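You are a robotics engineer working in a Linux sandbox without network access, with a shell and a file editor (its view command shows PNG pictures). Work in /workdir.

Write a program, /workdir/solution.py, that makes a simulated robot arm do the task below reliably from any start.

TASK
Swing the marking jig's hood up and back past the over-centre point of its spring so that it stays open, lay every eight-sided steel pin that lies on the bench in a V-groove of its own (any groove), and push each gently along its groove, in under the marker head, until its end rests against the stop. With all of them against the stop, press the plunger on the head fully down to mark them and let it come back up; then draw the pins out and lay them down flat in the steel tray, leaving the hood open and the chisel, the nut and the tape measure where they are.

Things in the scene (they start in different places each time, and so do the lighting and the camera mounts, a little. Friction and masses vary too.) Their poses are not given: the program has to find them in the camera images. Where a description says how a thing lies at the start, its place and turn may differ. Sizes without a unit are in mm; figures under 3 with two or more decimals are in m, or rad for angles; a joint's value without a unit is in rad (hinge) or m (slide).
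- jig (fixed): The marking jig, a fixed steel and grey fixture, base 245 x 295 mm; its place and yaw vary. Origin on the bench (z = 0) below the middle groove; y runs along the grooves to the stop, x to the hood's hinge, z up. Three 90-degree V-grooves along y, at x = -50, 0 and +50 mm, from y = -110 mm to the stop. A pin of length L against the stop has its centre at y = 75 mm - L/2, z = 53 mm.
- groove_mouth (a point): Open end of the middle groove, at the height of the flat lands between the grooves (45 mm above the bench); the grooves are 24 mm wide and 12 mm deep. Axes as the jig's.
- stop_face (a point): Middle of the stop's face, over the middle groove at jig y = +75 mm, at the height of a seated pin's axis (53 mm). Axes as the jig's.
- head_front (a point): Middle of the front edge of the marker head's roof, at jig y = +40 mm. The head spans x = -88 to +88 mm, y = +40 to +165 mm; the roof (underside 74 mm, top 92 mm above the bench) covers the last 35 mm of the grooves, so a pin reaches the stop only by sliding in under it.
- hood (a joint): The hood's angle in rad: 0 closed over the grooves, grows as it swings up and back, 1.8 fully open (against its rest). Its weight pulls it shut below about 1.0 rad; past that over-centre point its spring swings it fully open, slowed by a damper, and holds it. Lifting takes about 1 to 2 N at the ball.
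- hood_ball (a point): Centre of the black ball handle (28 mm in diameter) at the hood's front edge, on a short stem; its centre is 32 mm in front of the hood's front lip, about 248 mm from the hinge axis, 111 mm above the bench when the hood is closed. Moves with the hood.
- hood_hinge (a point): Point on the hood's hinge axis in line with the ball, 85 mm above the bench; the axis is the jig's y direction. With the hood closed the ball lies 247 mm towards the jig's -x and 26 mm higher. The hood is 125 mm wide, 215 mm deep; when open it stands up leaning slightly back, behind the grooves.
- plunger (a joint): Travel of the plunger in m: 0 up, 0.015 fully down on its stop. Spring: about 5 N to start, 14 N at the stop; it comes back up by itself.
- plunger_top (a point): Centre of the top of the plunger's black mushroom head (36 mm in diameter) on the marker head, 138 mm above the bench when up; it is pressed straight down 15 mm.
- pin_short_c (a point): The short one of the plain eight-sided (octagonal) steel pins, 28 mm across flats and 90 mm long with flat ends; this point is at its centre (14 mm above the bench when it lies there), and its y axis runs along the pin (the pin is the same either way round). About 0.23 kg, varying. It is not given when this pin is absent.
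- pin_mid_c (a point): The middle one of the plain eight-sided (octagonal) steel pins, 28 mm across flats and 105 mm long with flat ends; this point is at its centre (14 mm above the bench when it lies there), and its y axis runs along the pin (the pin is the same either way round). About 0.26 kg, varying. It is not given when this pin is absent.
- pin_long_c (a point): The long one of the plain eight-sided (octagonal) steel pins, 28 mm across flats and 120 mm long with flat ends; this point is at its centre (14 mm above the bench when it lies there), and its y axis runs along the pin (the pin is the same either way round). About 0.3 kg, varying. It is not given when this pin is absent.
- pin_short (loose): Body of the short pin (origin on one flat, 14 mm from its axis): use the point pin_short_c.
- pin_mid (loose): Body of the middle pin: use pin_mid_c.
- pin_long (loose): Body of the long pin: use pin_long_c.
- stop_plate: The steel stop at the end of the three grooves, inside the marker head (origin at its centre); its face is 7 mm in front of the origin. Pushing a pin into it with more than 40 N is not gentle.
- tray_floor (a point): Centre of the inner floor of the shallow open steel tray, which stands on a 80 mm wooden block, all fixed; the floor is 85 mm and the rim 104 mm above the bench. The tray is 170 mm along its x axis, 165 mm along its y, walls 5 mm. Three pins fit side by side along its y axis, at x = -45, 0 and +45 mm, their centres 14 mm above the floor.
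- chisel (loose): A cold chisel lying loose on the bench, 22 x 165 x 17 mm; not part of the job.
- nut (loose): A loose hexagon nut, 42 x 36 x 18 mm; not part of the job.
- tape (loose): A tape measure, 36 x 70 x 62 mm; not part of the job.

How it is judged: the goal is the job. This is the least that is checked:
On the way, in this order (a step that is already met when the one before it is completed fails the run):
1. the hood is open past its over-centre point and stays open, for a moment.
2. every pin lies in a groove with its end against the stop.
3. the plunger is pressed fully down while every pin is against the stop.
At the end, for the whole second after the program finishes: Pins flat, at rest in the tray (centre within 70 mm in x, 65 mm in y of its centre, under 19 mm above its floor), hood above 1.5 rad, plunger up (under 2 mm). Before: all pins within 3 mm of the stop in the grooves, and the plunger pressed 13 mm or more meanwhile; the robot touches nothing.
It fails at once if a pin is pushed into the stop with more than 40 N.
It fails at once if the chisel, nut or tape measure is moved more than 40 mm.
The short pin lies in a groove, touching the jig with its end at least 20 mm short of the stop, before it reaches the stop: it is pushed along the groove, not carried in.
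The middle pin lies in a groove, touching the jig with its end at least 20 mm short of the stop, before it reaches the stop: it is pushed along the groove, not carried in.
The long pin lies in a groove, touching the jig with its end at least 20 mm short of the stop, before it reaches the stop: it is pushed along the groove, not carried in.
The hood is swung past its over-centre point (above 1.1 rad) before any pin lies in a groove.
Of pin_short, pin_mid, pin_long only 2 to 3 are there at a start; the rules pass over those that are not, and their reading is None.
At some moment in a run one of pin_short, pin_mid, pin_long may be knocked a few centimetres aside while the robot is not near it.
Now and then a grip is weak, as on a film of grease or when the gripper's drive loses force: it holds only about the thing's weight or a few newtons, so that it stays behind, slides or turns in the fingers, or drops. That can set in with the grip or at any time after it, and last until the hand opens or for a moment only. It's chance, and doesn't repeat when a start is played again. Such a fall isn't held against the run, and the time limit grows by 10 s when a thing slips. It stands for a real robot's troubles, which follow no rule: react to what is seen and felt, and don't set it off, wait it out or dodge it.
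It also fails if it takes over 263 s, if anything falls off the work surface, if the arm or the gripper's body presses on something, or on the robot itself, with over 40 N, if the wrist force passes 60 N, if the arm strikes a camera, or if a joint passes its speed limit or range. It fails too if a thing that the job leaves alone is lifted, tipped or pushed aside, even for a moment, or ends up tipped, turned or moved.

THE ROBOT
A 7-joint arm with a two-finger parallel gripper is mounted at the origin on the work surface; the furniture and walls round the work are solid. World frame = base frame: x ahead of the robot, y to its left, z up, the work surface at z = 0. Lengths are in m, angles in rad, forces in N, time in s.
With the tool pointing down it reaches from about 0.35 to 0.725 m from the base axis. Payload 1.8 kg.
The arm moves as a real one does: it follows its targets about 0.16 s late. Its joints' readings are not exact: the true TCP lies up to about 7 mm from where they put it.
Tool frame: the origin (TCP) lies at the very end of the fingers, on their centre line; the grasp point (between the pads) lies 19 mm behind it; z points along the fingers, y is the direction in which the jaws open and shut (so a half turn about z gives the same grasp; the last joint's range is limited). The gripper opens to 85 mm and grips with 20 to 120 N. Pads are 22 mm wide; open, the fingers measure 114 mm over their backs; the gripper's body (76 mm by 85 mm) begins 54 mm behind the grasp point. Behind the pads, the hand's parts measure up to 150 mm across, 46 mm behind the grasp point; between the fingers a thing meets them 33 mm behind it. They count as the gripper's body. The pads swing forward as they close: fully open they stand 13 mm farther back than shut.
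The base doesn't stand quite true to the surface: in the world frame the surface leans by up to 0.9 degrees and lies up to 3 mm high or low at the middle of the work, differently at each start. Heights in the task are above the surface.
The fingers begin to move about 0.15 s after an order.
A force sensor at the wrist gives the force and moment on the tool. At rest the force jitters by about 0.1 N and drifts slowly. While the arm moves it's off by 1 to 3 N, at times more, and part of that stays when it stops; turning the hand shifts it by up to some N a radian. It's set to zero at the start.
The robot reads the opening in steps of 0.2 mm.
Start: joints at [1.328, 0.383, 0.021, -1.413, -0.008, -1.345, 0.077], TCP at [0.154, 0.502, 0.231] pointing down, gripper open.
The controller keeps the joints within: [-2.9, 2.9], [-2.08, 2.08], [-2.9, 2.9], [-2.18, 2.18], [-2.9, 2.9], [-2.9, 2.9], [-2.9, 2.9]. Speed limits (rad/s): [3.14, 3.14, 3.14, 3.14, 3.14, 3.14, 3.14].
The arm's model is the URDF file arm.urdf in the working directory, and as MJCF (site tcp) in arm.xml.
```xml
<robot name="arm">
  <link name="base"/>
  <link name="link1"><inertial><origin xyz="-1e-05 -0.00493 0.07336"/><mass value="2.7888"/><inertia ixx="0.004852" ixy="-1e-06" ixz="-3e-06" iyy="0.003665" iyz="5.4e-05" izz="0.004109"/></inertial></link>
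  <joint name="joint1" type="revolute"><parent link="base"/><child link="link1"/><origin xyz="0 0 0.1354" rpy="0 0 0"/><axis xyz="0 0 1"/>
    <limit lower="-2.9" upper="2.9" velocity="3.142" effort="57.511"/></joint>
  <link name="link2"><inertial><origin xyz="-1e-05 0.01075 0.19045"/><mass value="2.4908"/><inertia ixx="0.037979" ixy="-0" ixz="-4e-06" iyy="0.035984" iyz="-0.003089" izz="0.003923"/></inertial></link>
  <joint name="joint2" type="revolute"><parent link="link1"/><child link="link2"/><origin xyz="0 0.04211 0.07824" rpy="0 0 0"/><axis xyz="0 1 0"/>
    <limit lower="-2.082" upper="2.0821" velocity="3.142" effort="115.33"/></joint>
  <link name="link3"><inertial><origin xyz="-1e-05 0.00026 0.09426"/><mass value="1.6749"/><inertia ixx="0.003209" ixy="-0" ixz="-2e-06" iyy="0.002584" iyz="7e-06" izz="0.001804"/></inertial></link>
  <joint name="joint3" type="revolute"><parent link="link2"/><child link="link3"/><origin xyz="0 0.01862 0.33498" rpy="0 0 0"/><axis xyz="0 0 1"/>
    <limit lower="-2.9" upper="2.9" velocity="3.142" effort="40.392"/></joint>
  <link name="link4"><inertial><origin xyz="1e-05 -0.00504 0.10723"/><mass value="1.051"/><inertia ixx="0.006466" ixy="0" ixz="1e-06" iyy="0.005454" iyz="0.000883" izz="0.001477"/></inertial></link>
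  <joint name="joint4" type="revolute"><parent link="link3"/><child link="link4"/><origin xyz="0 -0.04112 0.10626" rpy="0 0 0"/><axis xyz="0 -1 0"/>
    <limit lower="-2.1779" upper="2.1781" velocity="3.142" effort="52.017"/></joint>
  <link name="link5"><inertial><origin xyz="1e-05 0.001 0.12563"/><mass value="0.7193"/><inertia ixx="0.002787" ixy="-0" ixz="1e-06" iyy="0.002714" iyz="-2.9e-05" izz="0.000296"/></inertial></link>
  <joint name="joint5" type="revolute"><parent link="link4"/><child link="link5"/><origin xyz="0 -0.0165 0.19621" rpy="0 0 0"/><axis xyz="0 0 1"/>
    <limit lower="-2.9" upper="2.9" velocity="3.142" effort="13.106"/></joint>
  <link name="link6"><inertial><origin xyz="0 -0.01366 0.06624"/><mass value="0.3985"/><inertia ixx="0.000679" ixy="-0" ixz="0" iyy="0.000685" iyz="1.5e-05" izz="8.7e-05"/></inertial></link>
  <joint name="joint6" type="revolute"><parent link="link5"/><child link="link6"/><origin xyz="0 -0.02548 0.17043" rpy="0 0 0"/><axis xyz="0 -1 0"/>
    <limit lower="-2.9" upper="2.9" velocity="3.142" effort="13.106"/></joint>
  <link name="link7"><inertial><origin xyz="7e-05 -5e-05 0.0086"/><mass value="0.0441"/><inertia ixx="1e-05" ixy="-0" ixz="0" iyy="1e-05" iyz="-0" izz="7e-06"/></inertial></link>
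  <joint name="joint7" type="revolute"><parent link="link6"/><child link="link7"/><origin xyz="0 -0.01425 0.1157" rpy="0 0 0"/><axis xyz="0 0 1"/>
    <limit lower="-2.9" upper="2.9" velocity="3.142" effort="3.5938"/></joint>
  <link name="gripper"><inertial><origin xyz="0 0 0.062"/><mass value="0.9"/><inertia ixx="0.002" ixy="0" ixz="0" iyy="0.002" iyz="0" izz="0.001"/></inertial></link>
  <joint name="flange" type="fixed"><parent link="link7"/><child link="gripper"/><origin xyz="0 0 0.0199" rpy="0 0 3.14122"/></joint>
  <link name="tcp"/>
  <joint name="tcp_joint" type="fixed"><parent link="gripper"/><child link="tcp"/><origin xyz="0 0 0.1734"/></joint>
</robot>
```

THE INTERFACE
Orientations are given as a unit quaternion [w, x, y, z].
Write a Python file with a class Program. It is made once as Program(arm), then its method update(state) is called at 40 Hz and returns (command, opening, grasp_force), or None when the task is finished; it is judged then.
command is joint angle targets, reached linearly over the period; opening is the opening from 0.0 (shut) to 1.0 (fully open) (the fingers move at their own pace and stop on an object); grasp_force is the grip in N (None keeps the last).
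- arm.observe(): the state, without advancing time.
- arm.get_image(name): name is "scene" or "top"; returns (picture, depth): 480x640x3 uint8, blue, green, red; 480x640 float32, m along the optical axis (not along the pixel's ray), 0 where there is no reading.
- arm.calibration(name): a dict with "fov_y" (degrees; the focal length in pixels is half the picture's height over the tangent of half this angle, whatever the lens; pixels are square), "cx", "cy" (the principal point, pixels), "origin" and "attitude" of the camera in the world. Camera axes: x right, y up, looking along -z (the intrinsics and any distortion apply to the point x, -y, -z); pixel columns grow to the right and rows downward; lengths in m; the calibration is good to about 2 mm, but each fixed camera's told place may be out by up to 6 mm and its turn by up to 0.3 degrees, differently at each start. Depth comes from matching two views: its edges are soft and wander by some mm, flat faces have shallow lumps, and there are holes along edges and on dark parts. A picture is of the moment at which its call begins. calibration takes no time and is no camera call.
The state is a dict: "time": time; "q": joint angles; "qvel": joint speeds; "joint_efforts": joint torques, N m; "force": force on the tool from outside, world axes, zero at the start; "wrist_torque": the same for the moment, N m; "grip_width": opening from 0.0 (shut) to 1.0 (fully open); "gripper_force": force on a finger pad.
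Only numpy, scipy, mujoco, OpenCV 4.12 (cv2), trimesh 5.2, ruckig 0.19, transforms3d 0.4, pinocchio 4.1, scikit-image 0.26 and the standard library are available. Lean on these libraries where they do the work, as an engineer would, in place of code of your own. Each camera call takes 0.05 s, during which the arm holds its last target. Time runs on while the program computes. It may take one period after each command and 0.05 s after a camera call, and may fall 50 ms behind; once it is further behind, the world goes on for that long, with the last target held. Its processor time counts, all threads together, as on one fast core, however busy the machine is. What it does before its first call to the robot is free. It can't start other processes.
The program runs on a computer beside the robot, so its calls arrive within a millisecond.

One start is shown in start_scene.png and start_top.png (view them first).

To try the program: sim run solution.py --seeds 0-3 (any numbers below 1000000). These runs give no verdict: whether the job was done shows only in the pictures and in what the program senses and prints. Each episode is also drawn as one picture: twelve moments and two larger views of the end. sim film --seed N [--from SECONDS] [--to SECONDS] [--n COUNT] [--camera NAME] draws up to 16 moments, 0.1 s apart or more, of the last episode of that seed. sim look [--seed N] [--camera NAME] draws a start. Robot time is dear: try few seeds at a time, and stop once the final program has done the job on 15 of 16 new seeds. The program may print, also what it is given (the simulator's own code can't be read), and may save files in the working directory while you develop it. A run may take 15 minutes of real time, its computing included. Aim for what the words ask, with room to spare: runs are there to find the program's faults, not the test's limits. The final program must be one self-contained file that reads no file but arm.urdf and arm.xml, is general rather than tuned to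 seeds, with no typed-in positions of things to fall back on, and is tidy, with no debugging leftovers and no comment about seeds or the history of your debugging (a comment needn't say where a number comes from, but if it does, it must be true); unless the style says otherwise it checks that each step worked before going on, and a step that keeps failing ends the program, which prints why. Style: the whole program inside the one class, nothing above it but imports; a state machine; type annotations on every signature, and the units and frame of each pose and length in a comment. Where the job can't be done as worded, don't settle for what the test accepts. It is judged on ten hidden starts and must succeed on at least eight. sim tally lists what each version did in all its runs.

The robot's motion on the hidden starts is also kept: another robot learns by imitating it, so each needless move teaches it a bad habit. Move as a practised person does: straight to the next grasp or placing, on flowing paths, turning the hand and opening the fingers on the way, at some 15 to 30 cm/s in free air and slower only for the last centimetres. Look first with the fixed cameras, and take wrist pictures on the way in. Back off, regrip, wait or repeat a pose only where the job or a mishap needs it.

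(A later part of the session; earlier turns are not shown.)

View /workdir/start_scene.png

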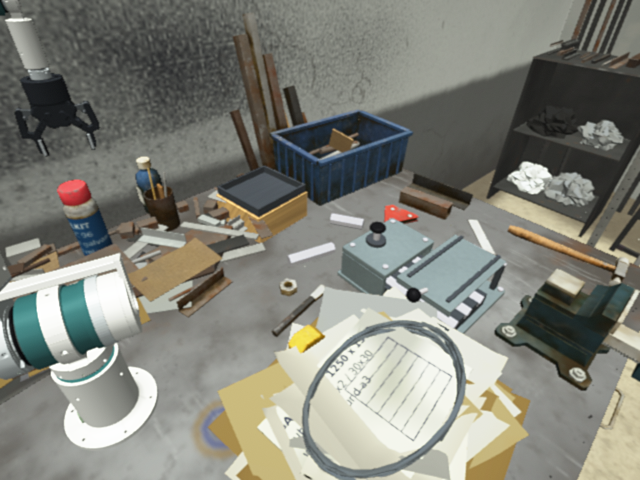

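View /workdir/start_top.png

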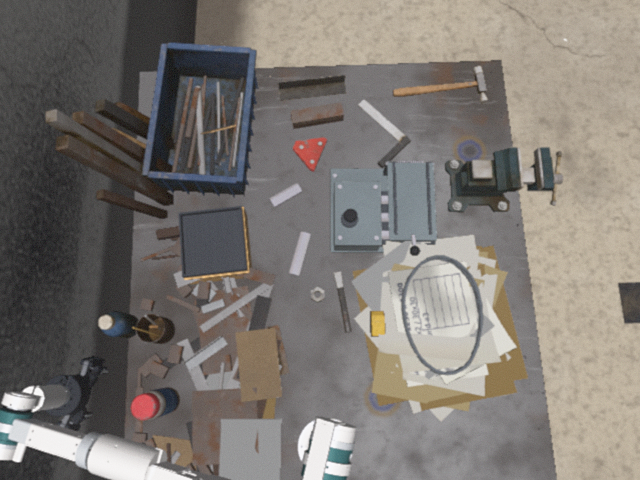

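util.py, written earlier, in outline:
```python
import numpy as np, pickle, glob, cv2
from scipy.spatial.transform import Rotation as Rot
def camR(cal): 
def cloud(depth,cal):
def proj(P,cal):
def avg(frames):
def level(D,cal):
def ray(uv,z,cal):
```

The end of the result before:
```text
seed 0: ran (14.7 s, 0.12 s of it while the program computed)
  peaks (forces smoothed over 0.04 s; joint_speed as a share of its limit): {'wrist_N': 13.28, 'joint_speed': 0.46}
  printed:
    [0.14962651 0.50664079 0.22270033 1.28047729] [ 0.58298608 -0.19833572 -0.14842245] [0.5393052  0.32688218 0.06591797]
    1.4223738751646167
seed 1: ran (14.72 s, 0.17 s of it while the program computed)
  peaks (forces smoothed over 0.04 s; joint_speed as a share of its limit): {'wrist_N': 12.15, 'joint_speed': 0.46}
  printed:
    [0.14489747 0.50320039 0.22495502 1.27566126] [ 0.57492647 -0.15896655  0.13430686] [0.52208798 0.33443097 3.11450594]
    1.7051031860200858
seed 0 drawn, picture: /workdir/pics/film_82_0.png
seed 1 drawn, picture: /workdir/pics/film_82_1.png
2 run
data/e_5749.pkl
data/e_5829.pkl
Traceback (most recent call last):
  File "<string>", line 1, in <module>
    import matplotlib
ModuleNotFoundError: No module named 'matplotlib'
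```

```bash
cd /workdir; python - <<'E'
from util import *
np.set_printoptions(precision=1,suppress=True,linewidth=190)
log,shots,cams,jig=pickle.load(open('data/e_5829.pkl','rb'))
last=None
for i,(tag,st,p,x,q,o) in enumerate(log):
    near=tag=='hold' or (tag=='touch' and i+14<len(log) and log[i+14][0]=='hold')
    if (near and i%2==0) or i%6==0 or (tag=='close' and i<150 and i%2==0): print(tag,'%.2f'%st['time'],p[:3]*1e3,(x-p[:3])*1e3,st['force'],st['wrist_torque']*10,'%.1f %.1f'%(st['grip_width']*85,st['gripper_force']),(st['q']-q)*1e3)
rows=[]
for (x,r),w,pics in shots:
    row=[]
    for cam,(im,D) in list(zip(cams,pics))[1:]:
        l=(x-r[:,2]*.07-cam['origin'])@cam['rotation']; u,v=(l[:2]/l[2]*cam['focal']+cam['centre']).astype(int)
        h=cv2.applyColorMap(np.clip((D-l[2]+.08)/.16*255,0,255).astype(np.uint8),cv2.COLORMAP_TURBO); h[D==0]=0
        for a in (np.clip(im*1.5,0,255).astype(np.uint8),h): row.append(cv2.resize(a[max(v-60,0):max(v-60,0)+120,u-48:u+48],None,fx=5,fy=5,interpolation=cv2.INTER_CUBIC))
    rows.append(np.vstack(row))
cv2.imwrite('m.png',np.hstack(rows))
cv2.imwrite('m0.png',np.vstack([np.hstack([shots[k][2][c][0] for c in (0,1)]) for k in (1,3)]).astype(np.uint8))
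E
```

View /workdir/m.png

View /workdir/m0.png

```text
 0.00 [149.7 506.5 222.7] [-0.1  0.1  0. ] [0. 0. 0.] [-0.  -0.  -0.1] 84.9 0.0 [ -1.7   6.2   0.    9.5   3.4 -11.8  -2.5]
 0.57 [153.8 500.9 222.7] [-3.7  7.4  2. ] [-0.2  1.7 -0.6] [ 0.6 -0.2 -0. ] 84.9 0.0 [ 8.8 11.2  0.  22.4  2.4 -9.3  9.7]
 0.72 [163.5 487.8 222.6] [-14.2  16.2   1.2] [-2.   0.1 -0.3] [ 0.6  1.  -0. ] 84.9 0.0 [ 29.2  21.6   1.2  35.9   7.1 -10.6  28.6]
 0.88 [178.  468.2 222.4] [-16.9  22.5   0.8] [-0.3  0.2 -0.5] [ 0.2  0.  -0.1] 84.9 0.0 [ 43.9  32.    1.1  48.3  -0.9 -14.1  48. ]
 1.02 [196.6 443.1 222.3] [-20.7  28.6   0.7] [ 1.8  1.1 -0. ] [-0.1 -0.1 -0. ] 84.9 0.0 [ 59.3  38.8   1.   56.3  -2.8 -15.9  66.6]
 1.18 [218.3 413.6 222.1] [-24.4  34.2   0.9] [-0.1 -0.5  0. ] [0.2 0.2 0. ] 84.9 0.0 [ 75.5  41.6   1.1  59.1  -3.1 -15.6  85.1]
 1.32 [242.6 380.8 221.9] [-27.4  38.6   1. ] [-1.6  0.5 -0.5] [ 0.1  0.2 -0. ] 84.9 0.0 [ 91.4  40.    1.1  56.   -2.9 -13.7 102.9]
 1.48 [268.5 345.7 221.6] [-29.3  41.6   1.2] [-0.3  0.6  0.4] [0.1 0.2 0.1] 84.9 0.0 [106.   34.3   1.   47.8  -3.2 -10.7 118.8]
 1.62 [295.3 309.4 221.4] [-30.4  43.4   1.3] [-0.1  1.4  1.4] [0.1 0.1 0. ] 84.9 0.0 [117.6  25.    0.9  35.8  -3.4  -7.5 131.2]
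 1.77 [322.3 272.9 221.1] [-30.7  43.9   1.3] [-1.   1.6 -0.7] [ 0.1  0.3 -0. ] 84.9 0.0 [124.5  13.3   0.9  21.4  -3.3  -4.4 138.4]
 1.93 [348.6 237.3 220.9] [-30.1  43.2   1.3] [1.2 0.7 0. ] [-0.1  0.1 -0.1] 84.9 0.0 [125.5   0.9   0.9   6.3  -3.   -1.6 139.2]
 2.08 [373.5 203.6 220.7] [-28.8  41.1   1.4] [-0.2  0.2 -0.5] [ 0.1  0.1 -0.1] 84.9 0.0 [120.  -11.    0.9  -7.8  -2.5   1.  133. ]
 2.23 [396.1 172.9 220.5] [-28.8  36.3   0.9] [-1.4 -0.4  0.3] [0.  0.2 0.1] 84.9 0.0 [108.6 -23.6   0.8 -24.9  -2.1   2.8 120.7]
 2.38 [415.8 146.3 220.3] [-26.2  31.4   0.9] [-1.5 -0.3  0. ] [-0.1  0.3 -0. ] 84.9 0.0 [ 92.3 -29.3   0.8 -32.8  -2.1   3.7 103.4]
 2.52 [431.8 124.7 220.2] [-22.   25.    0.9] [-1.8 -0.3 -0.1] [-0.1  0.3  0. ] 84.9 0.0 [ 71.4 -30.2   0.9 -34.8  -1.8   4.9  82.5]
 2.67 [443.1 109.3 220.1] [-15.9  16.6   0.9] [ 0.  -0.  -0.4] [-0.3  0.   0. ] 84.9 0.0 [ 47.9 -26.8   0.4 -31.5  -3.    7.2  59.2]
 2.83 [449.2 101.1 220. ] [-10.    8.5   0.8] [-0.7  0.1  0.2] [-0.4  0.2  0.1] 84.9 0.0 [ 25.5 -19.3   0.7 -22.7  -2.9   5.5  34. ]
 2.98 [450. 100. 220.] [-3.4  1.8  0.5] [-0.3 -0.2 -0. ] [-0.1  0.2 -0.1] 84.9 0.0 [ 5.8 -7.7  0.9 -8.7 -1.3  2.3 10.1]
 3.12 [450. 100. 220.] [-1.   0.7  0.1] [-0.4  0.5 -0.4] [0.2 0.1 0. ] 84.9 0.0 [ 0.5 -2.4  1.  -2.7  0.8  0.8  1.7]
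 3.27 [450. 100. 220.] [-0.4  0.8  0. ] [-0.5  0.1 -0. ] [-0.2  0.3 -0. ] 84.9 0.0 [ 1.  -0.8  1.  -0.9  0.1  0.3  0.1]
close 3.42 [450. 100. 220.] [-0.5  1.8 -0. ] [-0.9  0.   0.1] [-0.1  0.3 -0.2] 84.9 0.0 [ 3.5 -0.3  0.4 -0.4  0.3  0.1 -0.1]
close 3.77 [450. 100. 220.] [-0.2  0.5 -0. ] [-0.6 -0.  -0.1] [-0.1  0.3  0. ] 84.9 0.0 [ 1.  -0.1 -0.1 -0.1  0.3  0.1 -0.1]
close 3.83 [450. 100. 220.] [-0.1  0.3 -0. ] [-0.7 -0.1 -0.1] [-0.1  0.3  0. ] 84.9 0.0 [ 0.6 -0.1 -0.1 -0.2  0.2  0.1 -0.1]
close 3.88 [450. 100. 220.] [-0.1  0.3 -0. ] [-0.6  0.  -0.2] [-0.1  0.3  0. ] 84.9 0.0 [ 0.4 -0.1 -0.1 -0.2  0.5  0.1 -0.1]
close 3.92 [450. 100. 220.] [-0.1  0.2 -0. ] [-0.8  0.2 -0.2] [-0.1  0.2 -0. ] 79.4 0.0 [ 0.2 -0.1 -0.1 -0.2  0.4  0.1 -0.1]
close 3.98 [450. 100. 220.] [-0.1  0.1 -0. ] [-0.7  0.1 -0. ] [0.1 0.3 0. ] 72.8 0.0 [ 0.  -0.1 -0.1 -0.2  0.4  0.1 -0.1]
close 4.03 [450. 100. 220.] [-0.1  0.1 -0. ] [-0.8  0.3 -0. ] [-0.   0.3  0. ] 66.0 0.0 [-0.1 -0.1 -0.1 -0.2  0.4  0.1 -0.1]
close 4.08 [450. 100. 220.] [-0.1  0.  -0. ] [-0.7  0.3  0. ] [-0.   0.3  0.1] 58.8 0.0 [-0.1 -0.1 -0.1 -0.2  0.5  0.1 -0.1]
close 4.12 [450. 100. 220.] [-0.1  0.  -0. ] [-0.7  0.1 -0. ] [ 0.   0.1 -0.1] 51.4 0.0 [-0.1 -0.1 -0.1 -0.2  0.4  0.1 -0.1]
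close 4.17 [450. 100. 220.] [-0.1  0.  -0. ] [-0.8  0.2  0. ] [-0.1  0.4 -0.1] 43.7 0.0 [-0.2 -0.1 -0.1 -0.2  0.4  0.1 -0.1]
close 4.22 [450. 100. 220.] [-0.1 -0.  -0. ] [-0.6  0.1 -0.1] [0.1 0.4 0.1] 35.9 0.0 [-0.2 -0.1 -0.1 -0.2  0.4  0.1 -0.1]
close 4.28 [450. 100. 220.] [-0.1  0.  -0. ] [-0.5  0.2  0.1] [-0.1  0.3  0.1] 34.0 0.0 [-0.2 -0.1 -0.  -0.2  0.5 -0.1 -0.1]
close 4.33 [450. 100. 220.] [-0.1 -0.  -0. ] [-0.8  0.2 -0.3] [-0.2  0.1  0.1] 34.0 0.0 [-0.2 -0.1 -0.1 -0.2  0.4 -0.2 -0.1]
close 4.38 [450. 100. 220.] [-0.1 -0.  -0. ] [-0.7  0.3 -0.1] [-0.   0.2  0.1] 34.0 0.0 [-0.2 -0.1 -0.1 -0.2  0.4 -0.2 -0.1]
close 4.42 [450. 100. 220.] [-0.2 -0.  -0. ] [-0.8  0.3 -0.1] [ 0.1  0.2 -0.1] 34.0 0.0 [-0.2 -0.1 -0.1 -0.2  0.5 -0.2 -0.1]
close 4.47 [450. 100. 220.] [-0.1 -0.  -0. ] [-0.6  0.5 -0.4] [-0.   0.3 -0. ] 34.0 0.0 [-0.2 -0.1 -0.  -0.1  0.4 -0.2 -0.1]
close 4.62 [450. 100. 220.] [0.1 0.1 0.2] [-0.8  0.  -0.1] [-0.1  0.2  0.1] 34.0 0.0 [-0.2 -0.1 -0.1  0.4  0.5 -0.2 -0.1]
close 4.78 [450. 100. 220.] [0.1 0.  0.2] [-0.9 -0.  -0. ] [-0.1  0.3  0.2] 34.0 0.0 [-0.2 -0.1 -0.1  0.4  0.4 -0.2 -0.1]
close 4.92 [450. 100. 220.] [0.1 0.  0.2] [-0.8  0.1 -0.1] [ 0.   0.2 -0.1] 34.0 0.0 [-0.2 -0.1 -0.1  0.5  0.4 -0.2  1.4]
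close 5.38 [450. 100. 220.] [0.1 0.1 0.2] [-0.8  0.4  0.1] [-0.   0.4  0. ] 34.0 0.0 [-0.2 -0.1 -0.1  0.4  0.5 -0.2 62.3]
close 5.53 [450. 100. 220.] [0.1 0.1 0.2] [-1.  -0.2  0.6] [ 0.1  0.3 -0.1] 34.0 0.0 [ -0.2  -0.1  -0.    0.5   0.5  -0.2 150.1]
close 5.67 [450. 100. 220.] [0.1 0.  0.2] [-0.8  0.2  0.7] [0.  0.4 0. ] 34.0 0.0 [ -0.2  -0.1  -0.1   0.5   0.4  -0.2 219.1]
close 5.83 [450. 100. 220.] [0.1 0.  0.2] [-1.8 -0.9  0.4] [-0.1  0.7  0.1] 34.0 0.0 [ -0.2  -0.1  -0.1   0.4   0.4  -0.2 255.5]
close 5.97 [450. 100. 220.] [0.1 0.1 0.2] [-2.5 -1.   0.8] [-0.2  1.1 -0.1] 34.0 0.0 [ -0.2  -0.1  -0.1   0.5   0.4  -0.2 259.3]
close 6.12 [450. 100. 220.] [0.1 0.  0.2] [-3.9 -0.6  0.2] [-0.4  1.2 -0.1] 34.0 0.0 [ -0.2  -0.1  -0.1   0.5   0.4  -0.2 230. ]
close 6.28 [450. 100. 220.] [0.1 0.1 0.2] [-5.2 -1.7  0.1] [-0.5  1.5 -0.1] 34.0 0.0 [ -0.2  -0.1  -0.1   0.5   0.4  -0.2 167.1]
close 6.42 [450. 100. 220.] [0.1 0.1 0.2] [-5.3 -2.1 -0.6] [-0.6  1.7 -0.2] 34.0 0.0 [-0.2 -0.1 -0.1  0.5  0.4 -0.2 72.2]
close 6.58 [450. 100. 220.] [0.1 0.1 0.2] [-5.  -2.3  0. ] [-0.7  1.5 -0.1] 34.0 0.0 [-0.2 -0.  -0.1  0.5  0.4 -0.2 16.3]
close 6.72 [450. 100. 220.] [0.1 0.  0. ] [-4.3 -2.2  0.2] [-0.7  1.5 -0.3] 34.0 0.0 [-0.2  0.3 -0.1  0.4  0.4 -0.2  3.1]
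close 6.88 [450. 100. 220.] [0.1 0.1 0. ] [-4.7 -2.2  0. ] [-0.8  1.7 -0.2] 34.0 0.0 [-0.2  0.3 -0.1  0.5  0.5 -0.2  0.6]
close 7.33 [453.8  95.8 219. ] [-3.6  4.2  1. ] [-4.4 -2.   0.1] [-1.   1.9 -0.1] 34.0 0.0 [ 10.7  -6.6   0.   -5.6   0.5  -0.9 -12.6]
close 7.47 [466.9  80.9 215.6] [-14.9  14.9   3.3] [-5.2 -1.2  0.2] [-0.6  1.6 -0.2] 20.8 0.0 [ 37.6 -24.9   0.1 -23.3   1.8  -6.3 -44.9]
close 7.62 [487.3  57.8 210.2] [-23.1  25.    5.7] [-5.4 -1.4 -1.1] [-0.4  1.7  0. ] 0.4 0.0 [ 59.6 -43.7   0.1 -42.7   1.7  -4.3 -77.7]
close 7.78 [512.6  29.1 203.6] [-29.4  32.6   7.4] [-4.9 -0.8  0.1] [-0.4  1.6 -0.2] 0.0 0.0 [  71.9  -60.6    0.1  -64.1    1.8    0.4 -105.9]
close 7.92 [540.6  -2.6 196.2] [-32.5  37.1   8.5] [-4.5  1.6  2.2] [-0.4  1.4 -0.1] 0.0 0.0 [  74.7  -73.9    0.1  -85.     1.5    9.8 -126.2]
close 8.07 [569.  -34.7 188.8] [-33.6  38.4   8.7] [-3.4  1.2 -0.4] [-0.3  1.  -0. ] 0.0 0.0 [  70.   -82.1    0.1 -102.7    1.2   18.9 -136. ]
close 8.22 [595.5 -64.7 181.9] [-31.9  36.4   8.2] [-3.2  0.7  1.3] [-0.3  0.9  0. ] 0.0 0.0 [  60.1  -83.7    0.1 -113.1    0.8   27.9 -132.7]
close 8.38 [617.8 -90.  176. ] [-26.2  31.2   6.9] [-2.3 -1.9  0.1] [-0.   0.4  0. ] 0.0 0.0 [  47.1  -77.2    0.2 -111.6    0.    37.4 -114.8]
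close 8.53 [ 633.6 -107.8  171.9] [-19.5  22.2   4.7] [-1.4  1.7 -0.9] [-0.1  0.2 -0. ] 0.0 0.0 [ 31.1 -60.9   0.2 -93.3  -0.2  34.8 -85.5]
close 8.68 [ 640.6 -115.8  170. ] [-10.8   7.1   1.9] [-0.2 -1.5 -1.1] [-0.6  0.3  0. ] 0.0 0.0 [ 10.2 -32.8  -0.3 -53.8  -3.3  22.7 -41.2]
down 8.82 [ 640.8 -116.   164.9] [-2.8 -1.5  4.5] [-0.5  0.2 -1. ] [-0.2  0.2 -0.1] 0.0 0.0 [-1.7 -9.3 -0.4 -4.7 -1.9 -3.8 -5.2]
down 8.97 [ 640.8 -116.   149.5] [-1.  -1.5 16.4] [-0.8 -0.3  0.8] [ 0.1  0.4 -0. ] 0.0 0.0 [ -2.3  -9.4  -0.3  28.5   0.2 -39.2   1.8]
down 9.12 [ 640.8 -116.   130.5] [ 2.4  0.4 22.8] [-0.1  0.2  1. ] [0.1 0.1 0.2] 0.0 0.0 [  0.9 -13.3  -0.3  39.8   1.  -46.4   1.9]
down 9.28 [ 640.8 -116.   115.1] [ 1.2  0.9 19.4] [-0.4 -0.3  0.5] [-0.4  0.4  0.1] 0.0 0.0 [  2.4 -12.7  -0.3  31.4  -1.  -42.1   1.7]
touch 9.43 [ 640.8 -116.   109.6] [0.4 0.4 9.1] [-0.6  0.2  0.8] [-0.2  0.4  0.1] 0.0 0.0 [  0.9  -6.2  -0.3  14.3   0.2 -20.2   1.3]
touch 9.57 [ 640.8 -116.   107.4] [0.5 1.6 3.9] [-0.4  0.1 -0.1] [-0.2  0.4  0.1] 0.0 0.0 [ 2.4 -2.8 -0.2  6.1  0.6 -8.7  0.7]
touch 9.72 [ 640.8 -116.   105.1] [0.4 0.7 3.1] [-0.8 -0.1 -0.3] [-0.4  0.2  0.1] 0.0 0.0 [ 1.4 -2.4 -0.3  4.4 -0.2 -6.   0.4]
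touch 9.88 [ 640.8 -116.   102.9] [0.2 0.4 2.9] [-0.8  0.3  0.2] [0.1 0.3 0.1] 0.0 0.0 [ 0.7 -2.3 -0.3  3.9  0.2 -5.7  0.2]
touch 10.03 [ 640.8 -116.   100.6] [0.1 0.  2.7] [-0.8  0.6 -0.6] [-0.   0.4  0.2] 0.0 0.0 [ 0.1 -2.2 -0.3  3.7  0.4 -5.7  0.1]
touch 10.18 [ 640.8 -116.    98.4] [-0.  -0.2  2.7] [-0.5  0.5  0.2] [-0.   0.2  0.1] 0.0 0.0 [-0.1 -2.2 -0.3  3.6  0.  -5.7  0. ]
touch 10.22 [ 640.8 -116.    97.6] [-0.  -0.2  2.7] [-1.1  0.5  0.2] [ 0.   0.2 -0.2] 0.0 0.0 [-0.1 -2.2 -0.3  3.6  0.1 -5.7  0. ]
touch 10.28 [ 640.8 -116.    96.9] [-0.  -0.2  2.7] [-0.9 -0.3  0.2] [-0.2  0.2 -0.1] 0.0 0.0 [-0.1 -2.2 -0.3  3.6  0.1 -5.7  0. ]
touch 10.32 [ 640.8 -116.    96.1] [-0.  -0.2  2.7] [-0.4  0.1  0.3] [-0.   0.4  0. ] 0.0 0.0 [-0.1 -2.2 -0.3  3.6  0.1 -5.7  0. ]
touch 10.38 [ 640.8 -116.    95.4] [-0.  -0.2  3.2] [-0.7  0.2  1.5] [0.2 0.3 0. ] 0.0 0.6 [-0.  -2.7 -0.4  4.  -0.  -6.5 -0. ]
touch 10.43 [ 640.8 -116.    94.6] [-0.  -0.2  3.9] [-0.4  0.5  4.2] [0.8 0.5 0. ] -0.0 1.9 [-0.  -3.4 -0.3  4.8 -0.2 -7.9 -0. ]
touch 10.47 [ 640.8 -116.    93.9] [-0.  -0.2  4.6] [-0.6  0.8  6.7] [1.2 0.2 0. ] 0.0 3.2 [ 0.  -4.1 -0.3  5.5 -0.3 -9.2 -0. ]
hold 10.53 [ 640.8 -116.    93.9] [-0.  -0.2  4.5] [-1.   1.2  8.8] [1.6 1.  0. ] 0.0 4.4 [ 0.1 -4.1 -0.3  5.3 -0.4 -8.9 -0. ]
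hold 10.57 [ 640.8 -116.    93.9] [-0.  -0.2  4.5] [-1.9  1.4 10.3] [ 2.3  2.3 -0.1] 0.0 5.0 [ 0.1 -4.3 -0.3  4.9 -0.4 -8.4 -0. ]
hold 10.62 [ 640.8 -116.    93.9] [-0.  -0.2  4.5] [-2.2  1.6 11.5] [2.6 3.3 0. ] 0.0 5.6 [ 0.1 -4.4 -0.3  4.6 -0.4 -8.  -0. ]
hold 10.68 [ 640.8 -116.    93.9] [ 0.  -0.2  4.5] [-2.5  1.8 12.3] [2.8 3.8 0.1] 0.0 6.0 [ 0.1 -4.5 -0.4  4.5 -0.4 -7.8 -0. ]
hold 10.72 [ 640.8 -116.    93.9] [-0.  -0.2  4.5] [-2.8  1.6 12.5] [ 2.9  4.2 -0. ] 0.0 6.2 [ 0.2 -4.5 -0.4  4.4 -0.5 -7.7 -0. ]
hold 10.78 [ 640.8 -116.    93.9] [-0.  -0.2  4.5] [-2.7  1.9 12.8] [ 2.9  4.3 -0.1] 0.0 6.3 [ 0.1 -4.6 -0.4  4.3 -0.4 -7.6 -0. ]
hold 10.82 [ 640.8 -116.    93.9] [-0.  -0.2  4.5] [-2.8  1.7 13. ] [3.  4.6 0.1] 0.0 6.4 [ 0.2 -4.6 -0.4  4.3 -0.4 -7.6 -0. ]
hold 10.88 [ 640.8 -116.    93.9] [-0.  -0.2  4.5] [-2.8  1.9 13.1] [3.2 4.6 0. ] 0.0 6.4 [ 0.1 -4.6 -0.4  4.2 -0.4 -7.5 -0. ]
hold 10.93 [ 640.8 -116.    93.9] [-0.  -0.2  4.5] [-3.   1.9 13. ] [ 3.2  4.8 -0. ] 0.0 6.5 [ 0.1 -4.6 -0.4  4.2 -0.4 -7.5 -0. ]
hold 10.97 [ 640.8 -116.    93.9] [-0.  -0.2  4.5] [-2.9  1.6 13.2] [3.1 4.7 0. ] 0.0 6.5 [ 0.1 -4.6 -0.4  4.2 -0.4 -7.5 -0. ]
hold 11.03 [ 640.8 -116.    93.9] [-0.  -0.2  4.5] [-3.   2.  13.3] [ 3.1  4.7 -0. ] 0.0 6.5 [ 0.2 -4.6 -0.4  4.2 -0.4 -7.5 -0. ]
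hold 11.07 [ 640.8 -116.    93.9] [-0.  -0.2  4.5] [-3.1  1.9 13.1] [2.9 4.6 0.1] 0.0 6.5 [ 0.2 -4.6 -0.4  4.2 -0.4 -7.5 -0. ]
hold 11.12 [ 640.8 -116.    93.9] [-0.  -0.2  4.5] [-2.9  1.8 13.1] [ 3.1  4.8 -0. ] 0.0 6.5 [ 0.2 -4.6 -0.3  4.2 -0.4 -7.5 -0. ]
hold 11.18 [ 640.8 -116.    93.9] [-0.  -0.2  4.5] [-3.1  1.8 13.1] [3.1 4.8 0. ] 0.0 6.5 [ 0.1 -4.6 -0.4  4.2 -0.4 -7.5 -0. ]
hold 11.22 [ 640.8 -116.    93.9] [-0.  -0.2  4.5] [-2.8  1.8 13.3] [3.  4.8 0.1] 0.0 6.5 [ 0.2 -4.6 -0.4  4.2 -0.4 -7.5 -0. ]
hold 11.28 [ 640.8 -116.    93.9] [-0.  -0.2  4.5] [-3.1  1.9 13.1] [ 3.1  4.7 -0.1] 0.0 6.5 [ 0.1 -4.6 -0.4  4.2 -0.4 -7.5 -0. ]
up 11.68 [ 640.8 -116.    94. ] [-0.  -0.2  4.4] [-3.   1.6 13.2] [ 2.8  4.8 -0. ] 0.0 6.5 [ 0.1 -4.5 -0.4  4.1 -0.4 -7.4 -0. ]
up 11.82 [ 640.8 -116.    94.3] [-0.  -0.2  4. ] [-2.8  1.9 13.4] [3.1 4.7 0.1] 0.0 6.5 [ 0.2 -4.2 -0.3  3.7 -0.4 -6.6 -0. ]
up 11.97 [ 640.8 -116.    94.9] [-0.  -0.2  3.4] [-2.9  1.7 13.1] [ 3.   4.6 -0.1] 0.0 6.5 [ 0.2 -3.7 -0.3  2.9 -0.4 -5.3  0. ]
up 12.12 [ 640.8 -116.    95.7] [-0.  -0.2  2.7] [-2.8  1.8 13.2] [3.1 4.7 0. ] 0.0 6.5 [ 0.2 -3.1 -0.4  1.9 -0.5 -3.6  0. ]
up 12.28 [ 640.8 -116.    96.6] [-0.  -0.2  1.8] [-2.   1.6 12.6] [ 3.  3. -0.] 0.0 6.3 [ 0.2 -2.3 -0.3  0.8 -0.5 -1.8  0. ]
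up 12.43 [ 640.8 -116.    97.5] [-0.  -0.2  0.9] [-0.5  1.8 11.8] [ 2.4  0.3 -0. ] 0.0 5.9 [ 0.2 -1.5 -0.3 -0.3 -0.7 -0.1  0. ]
up 12.57 [ 640.8 -116.    98.3] [-0.1 -0.2  0.1] [-0.4  1.5 12.1] [ 2.4 -0.2 -0.1] 0.0 5.9 [ 0.2 -0.8 -0.3 -1.4 -0.7  1.6  0.1]
up 12.72 [ 640.8 -116.    99. ] [-0.  -0.2 -0.6] [-0.5  1.6 11. ] [ 2.1 -0.1 -0. ] 0.0 5.3 [ 0.2 -0.1 -0.3 -2.2 -0.7  2.9  0. ]
up 12.88 [ 640.8 -116.    99.6] [-0.  -0.2 -1.2] [-0.5  1.5 10. ] [ 2.1 -0.  -0.1] 0.0 4.8 [ 0.2  0.5 -0.3 -2.6 -0.7  3.7  0. ]
up 13.03 [ 640.8 -116.    99.9] [-0.  -0.2 -1.4] [-0.4  1.1  9. ] [ 1.7 -0.3 -0. ] 0.0 4.4 [ 0.1  0.8 -0.3 -2.7 -0.6  4.1  0.1]
up 13.18 [ 640.8 -116.    99.9] [-0.  -0.2 -1.4] [-0.1  1.2  8.3] [ 1.7 -0.8 -0. ] 0.0 4.1 [ 0.1  0.9 -0.2 -2.6 -0.6  3.9  0. ]
up 13.32 [ 640.8 -116.    99.9] [-0.1 -0.2 -1.4] [-0.   1.   8.1] [ 1.5 -0.9 -0. ] 0.0 4.0 [ 0.1  0.9 -0.3 -2.5 -0.6  3.8  0.1]
```

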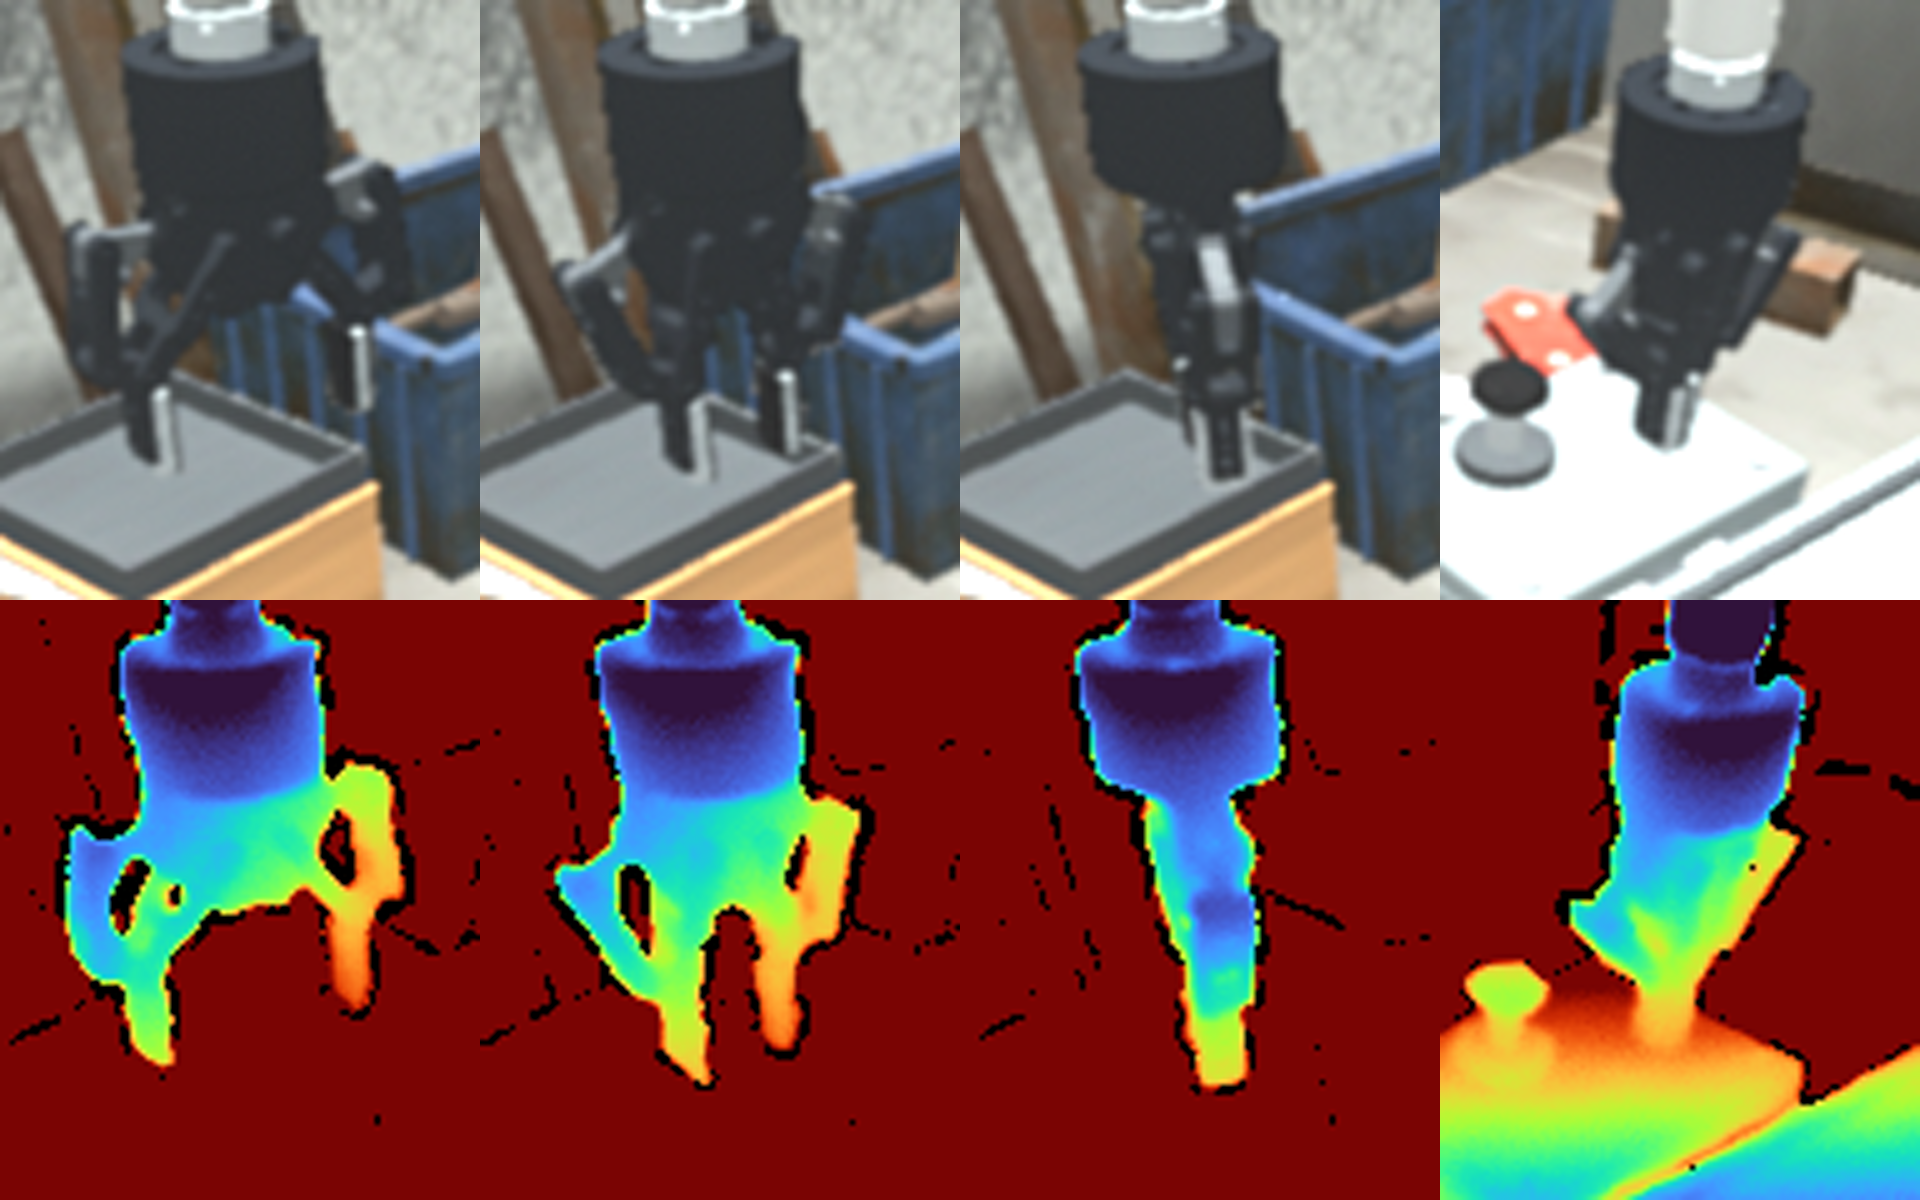

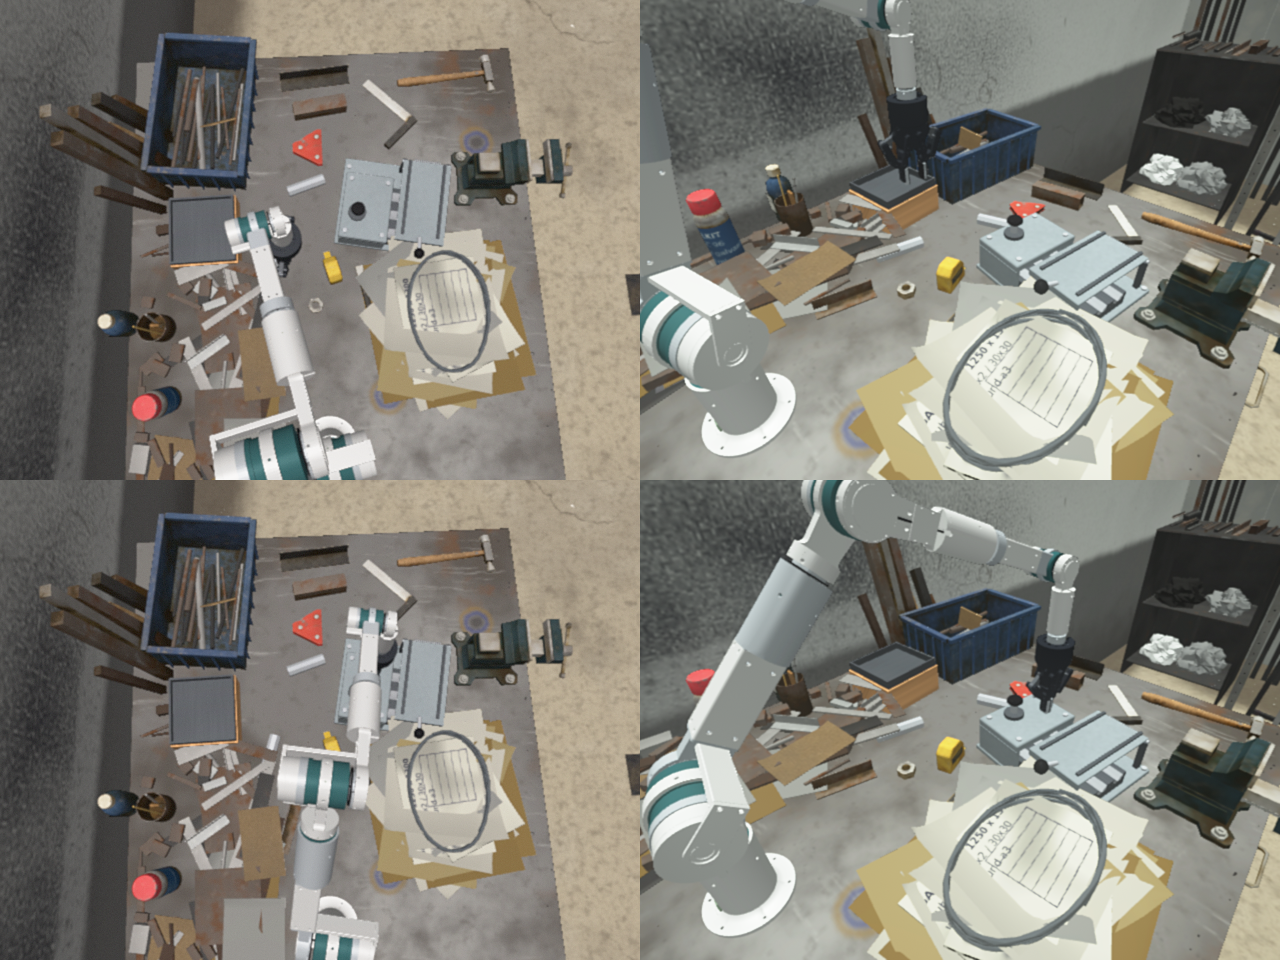

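```bash
cd /workdir; cat > a.py <<'E'
from util import *
from scipy import optimize
np.set_printoptions(precision=1,suppress=True,linewidth=190)
ims=[]
for f in('5829','5749'):
  log,shots,cams,jig=pickle.load(open(f'data/e_{f}.pkl','rb'))
  print('contact z',[l[3][2] for l in log if l[0]=='hold'][0]); row=[]
  for (x,r),w,pics in shots:
    cam=cams[1]; im,D=pics[1]; v,u=np.mgrid[:480,:640]
    P=np.stack([(u-cam['centre'][0])/cam['focal']*D,(v-cam['centre'][1])/cam['focal']*D,D],-1)@cam['rotation'].T+cam['origin']
    good=cv2.erode((D>0).astype(np.uint8),np.ones((3,3)))>0; good&=(cv2.dilate(D,np.ones((3,3)))-cv2.erode(D,np.ones((3,3))))<.015
    L=P[good]-x; L=L[(np.hypot(L[:,0],L[:,1])<.09)&(L[:,2]>-.01)&(L[:,2]<.28)]
    S=L[(abs(L[:,2]-.14)<.018)&(np.hypot(L[:,0],L[:,1])<.055)]
    a=optimize.least_squares(lambda c:np.hypot(*(S[:,:2]-c[:2]).T)-c[2],[0,0,.038],loss='soft_l1',f_scale=.001).x
    b=optimize.least_squares(lambda c:np.hypot(*(S[:,:2]-c[:2]).T)-.0375,[0,0],loss='soft_l1',f_scale=.001).x
    rr=np.hypot(*(L[:,:2]-b).T); T=L[(abs(rr-.027)<.005)&(L[:,2]>.15)]
    print(len(S),a*1e3,b*1e3,len(T),np.percentile(T[:,2],[25,50,75])*1e3)
    I=np.full((900,470,3),255,np.uint8); Lt=(L-[*b,0])@r
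    for p,q,t in zip(L,rr,Lt):
        cv2.circle(I,(int(q*3000*(p[2]>.11)+abs(t[1])*3000*(p[2]<=.11)),int(860-p[2]*3000)),1,(0,0,0),-1)
        if p[2]<.11: cv2.circle(I,(int(300+abs(t[0])*3000),int(860-p[2]*3000)),1,(0,0,255),-1)
    for z in range(0,280,20): cv2.putText(I,'_%d'%z,(420,860-3*z),0,.45,(255,0,0))
    for y in range(0,100,20): cv2.putText(I,'|%d'%y,(3*y,895),0,.45,(255,0,0))
    row.append(I)
  ims.append(np.hstack(row))
cv2.imwrite('m.png',ims[1])
E
python a.py
```

View /workdir/m.png

```text
contact z 0.09843359706838087
581 [ 1.9  1.6 38.5] [1.2 0.7] 166 [170.4 245.  259.2]
579 [ 2.8  2.7 39.7] [1.3 0.8] 73 [168.7 169.4 224.6]
554 [ 1.7  2.4 38.9] [0.8 1.1] 134 [169.1 200.2 249.5]
447 [-1.2  1.8 36.2] [-0.   2.6] 201 [167.9 198.  213.1]
contact z 0.09818158429930866
604 [-3.7  5.2 36.8] [-3.3  5.9] 293 [203.  219.9 247.1]
584 [-3.8  6.4 37.7] [-3.9  6.3] 296 [202.7 223.1 248.5]
582 [-2.7  6.7 38.5] [-3.4  5.7] 250 [168.4 212.  253. ]
433 [-3.1  7.9 36.5] [-2.2  8.6] 199 [167.2 196.8 213.4]
```

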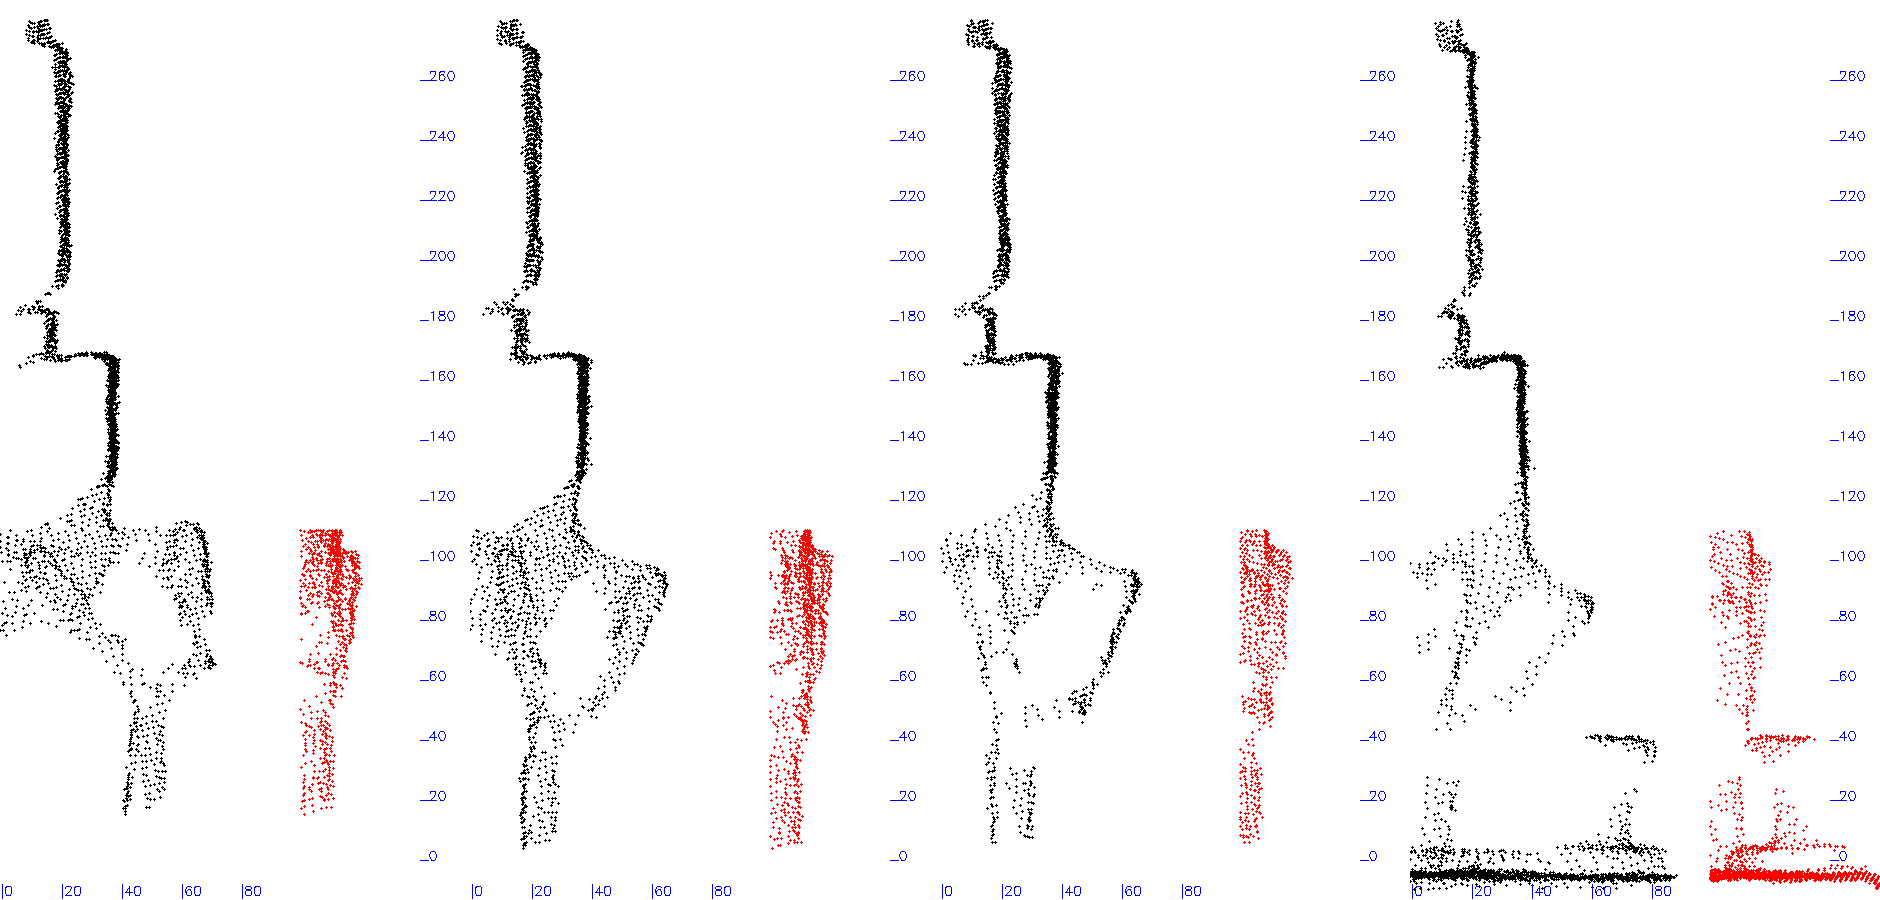

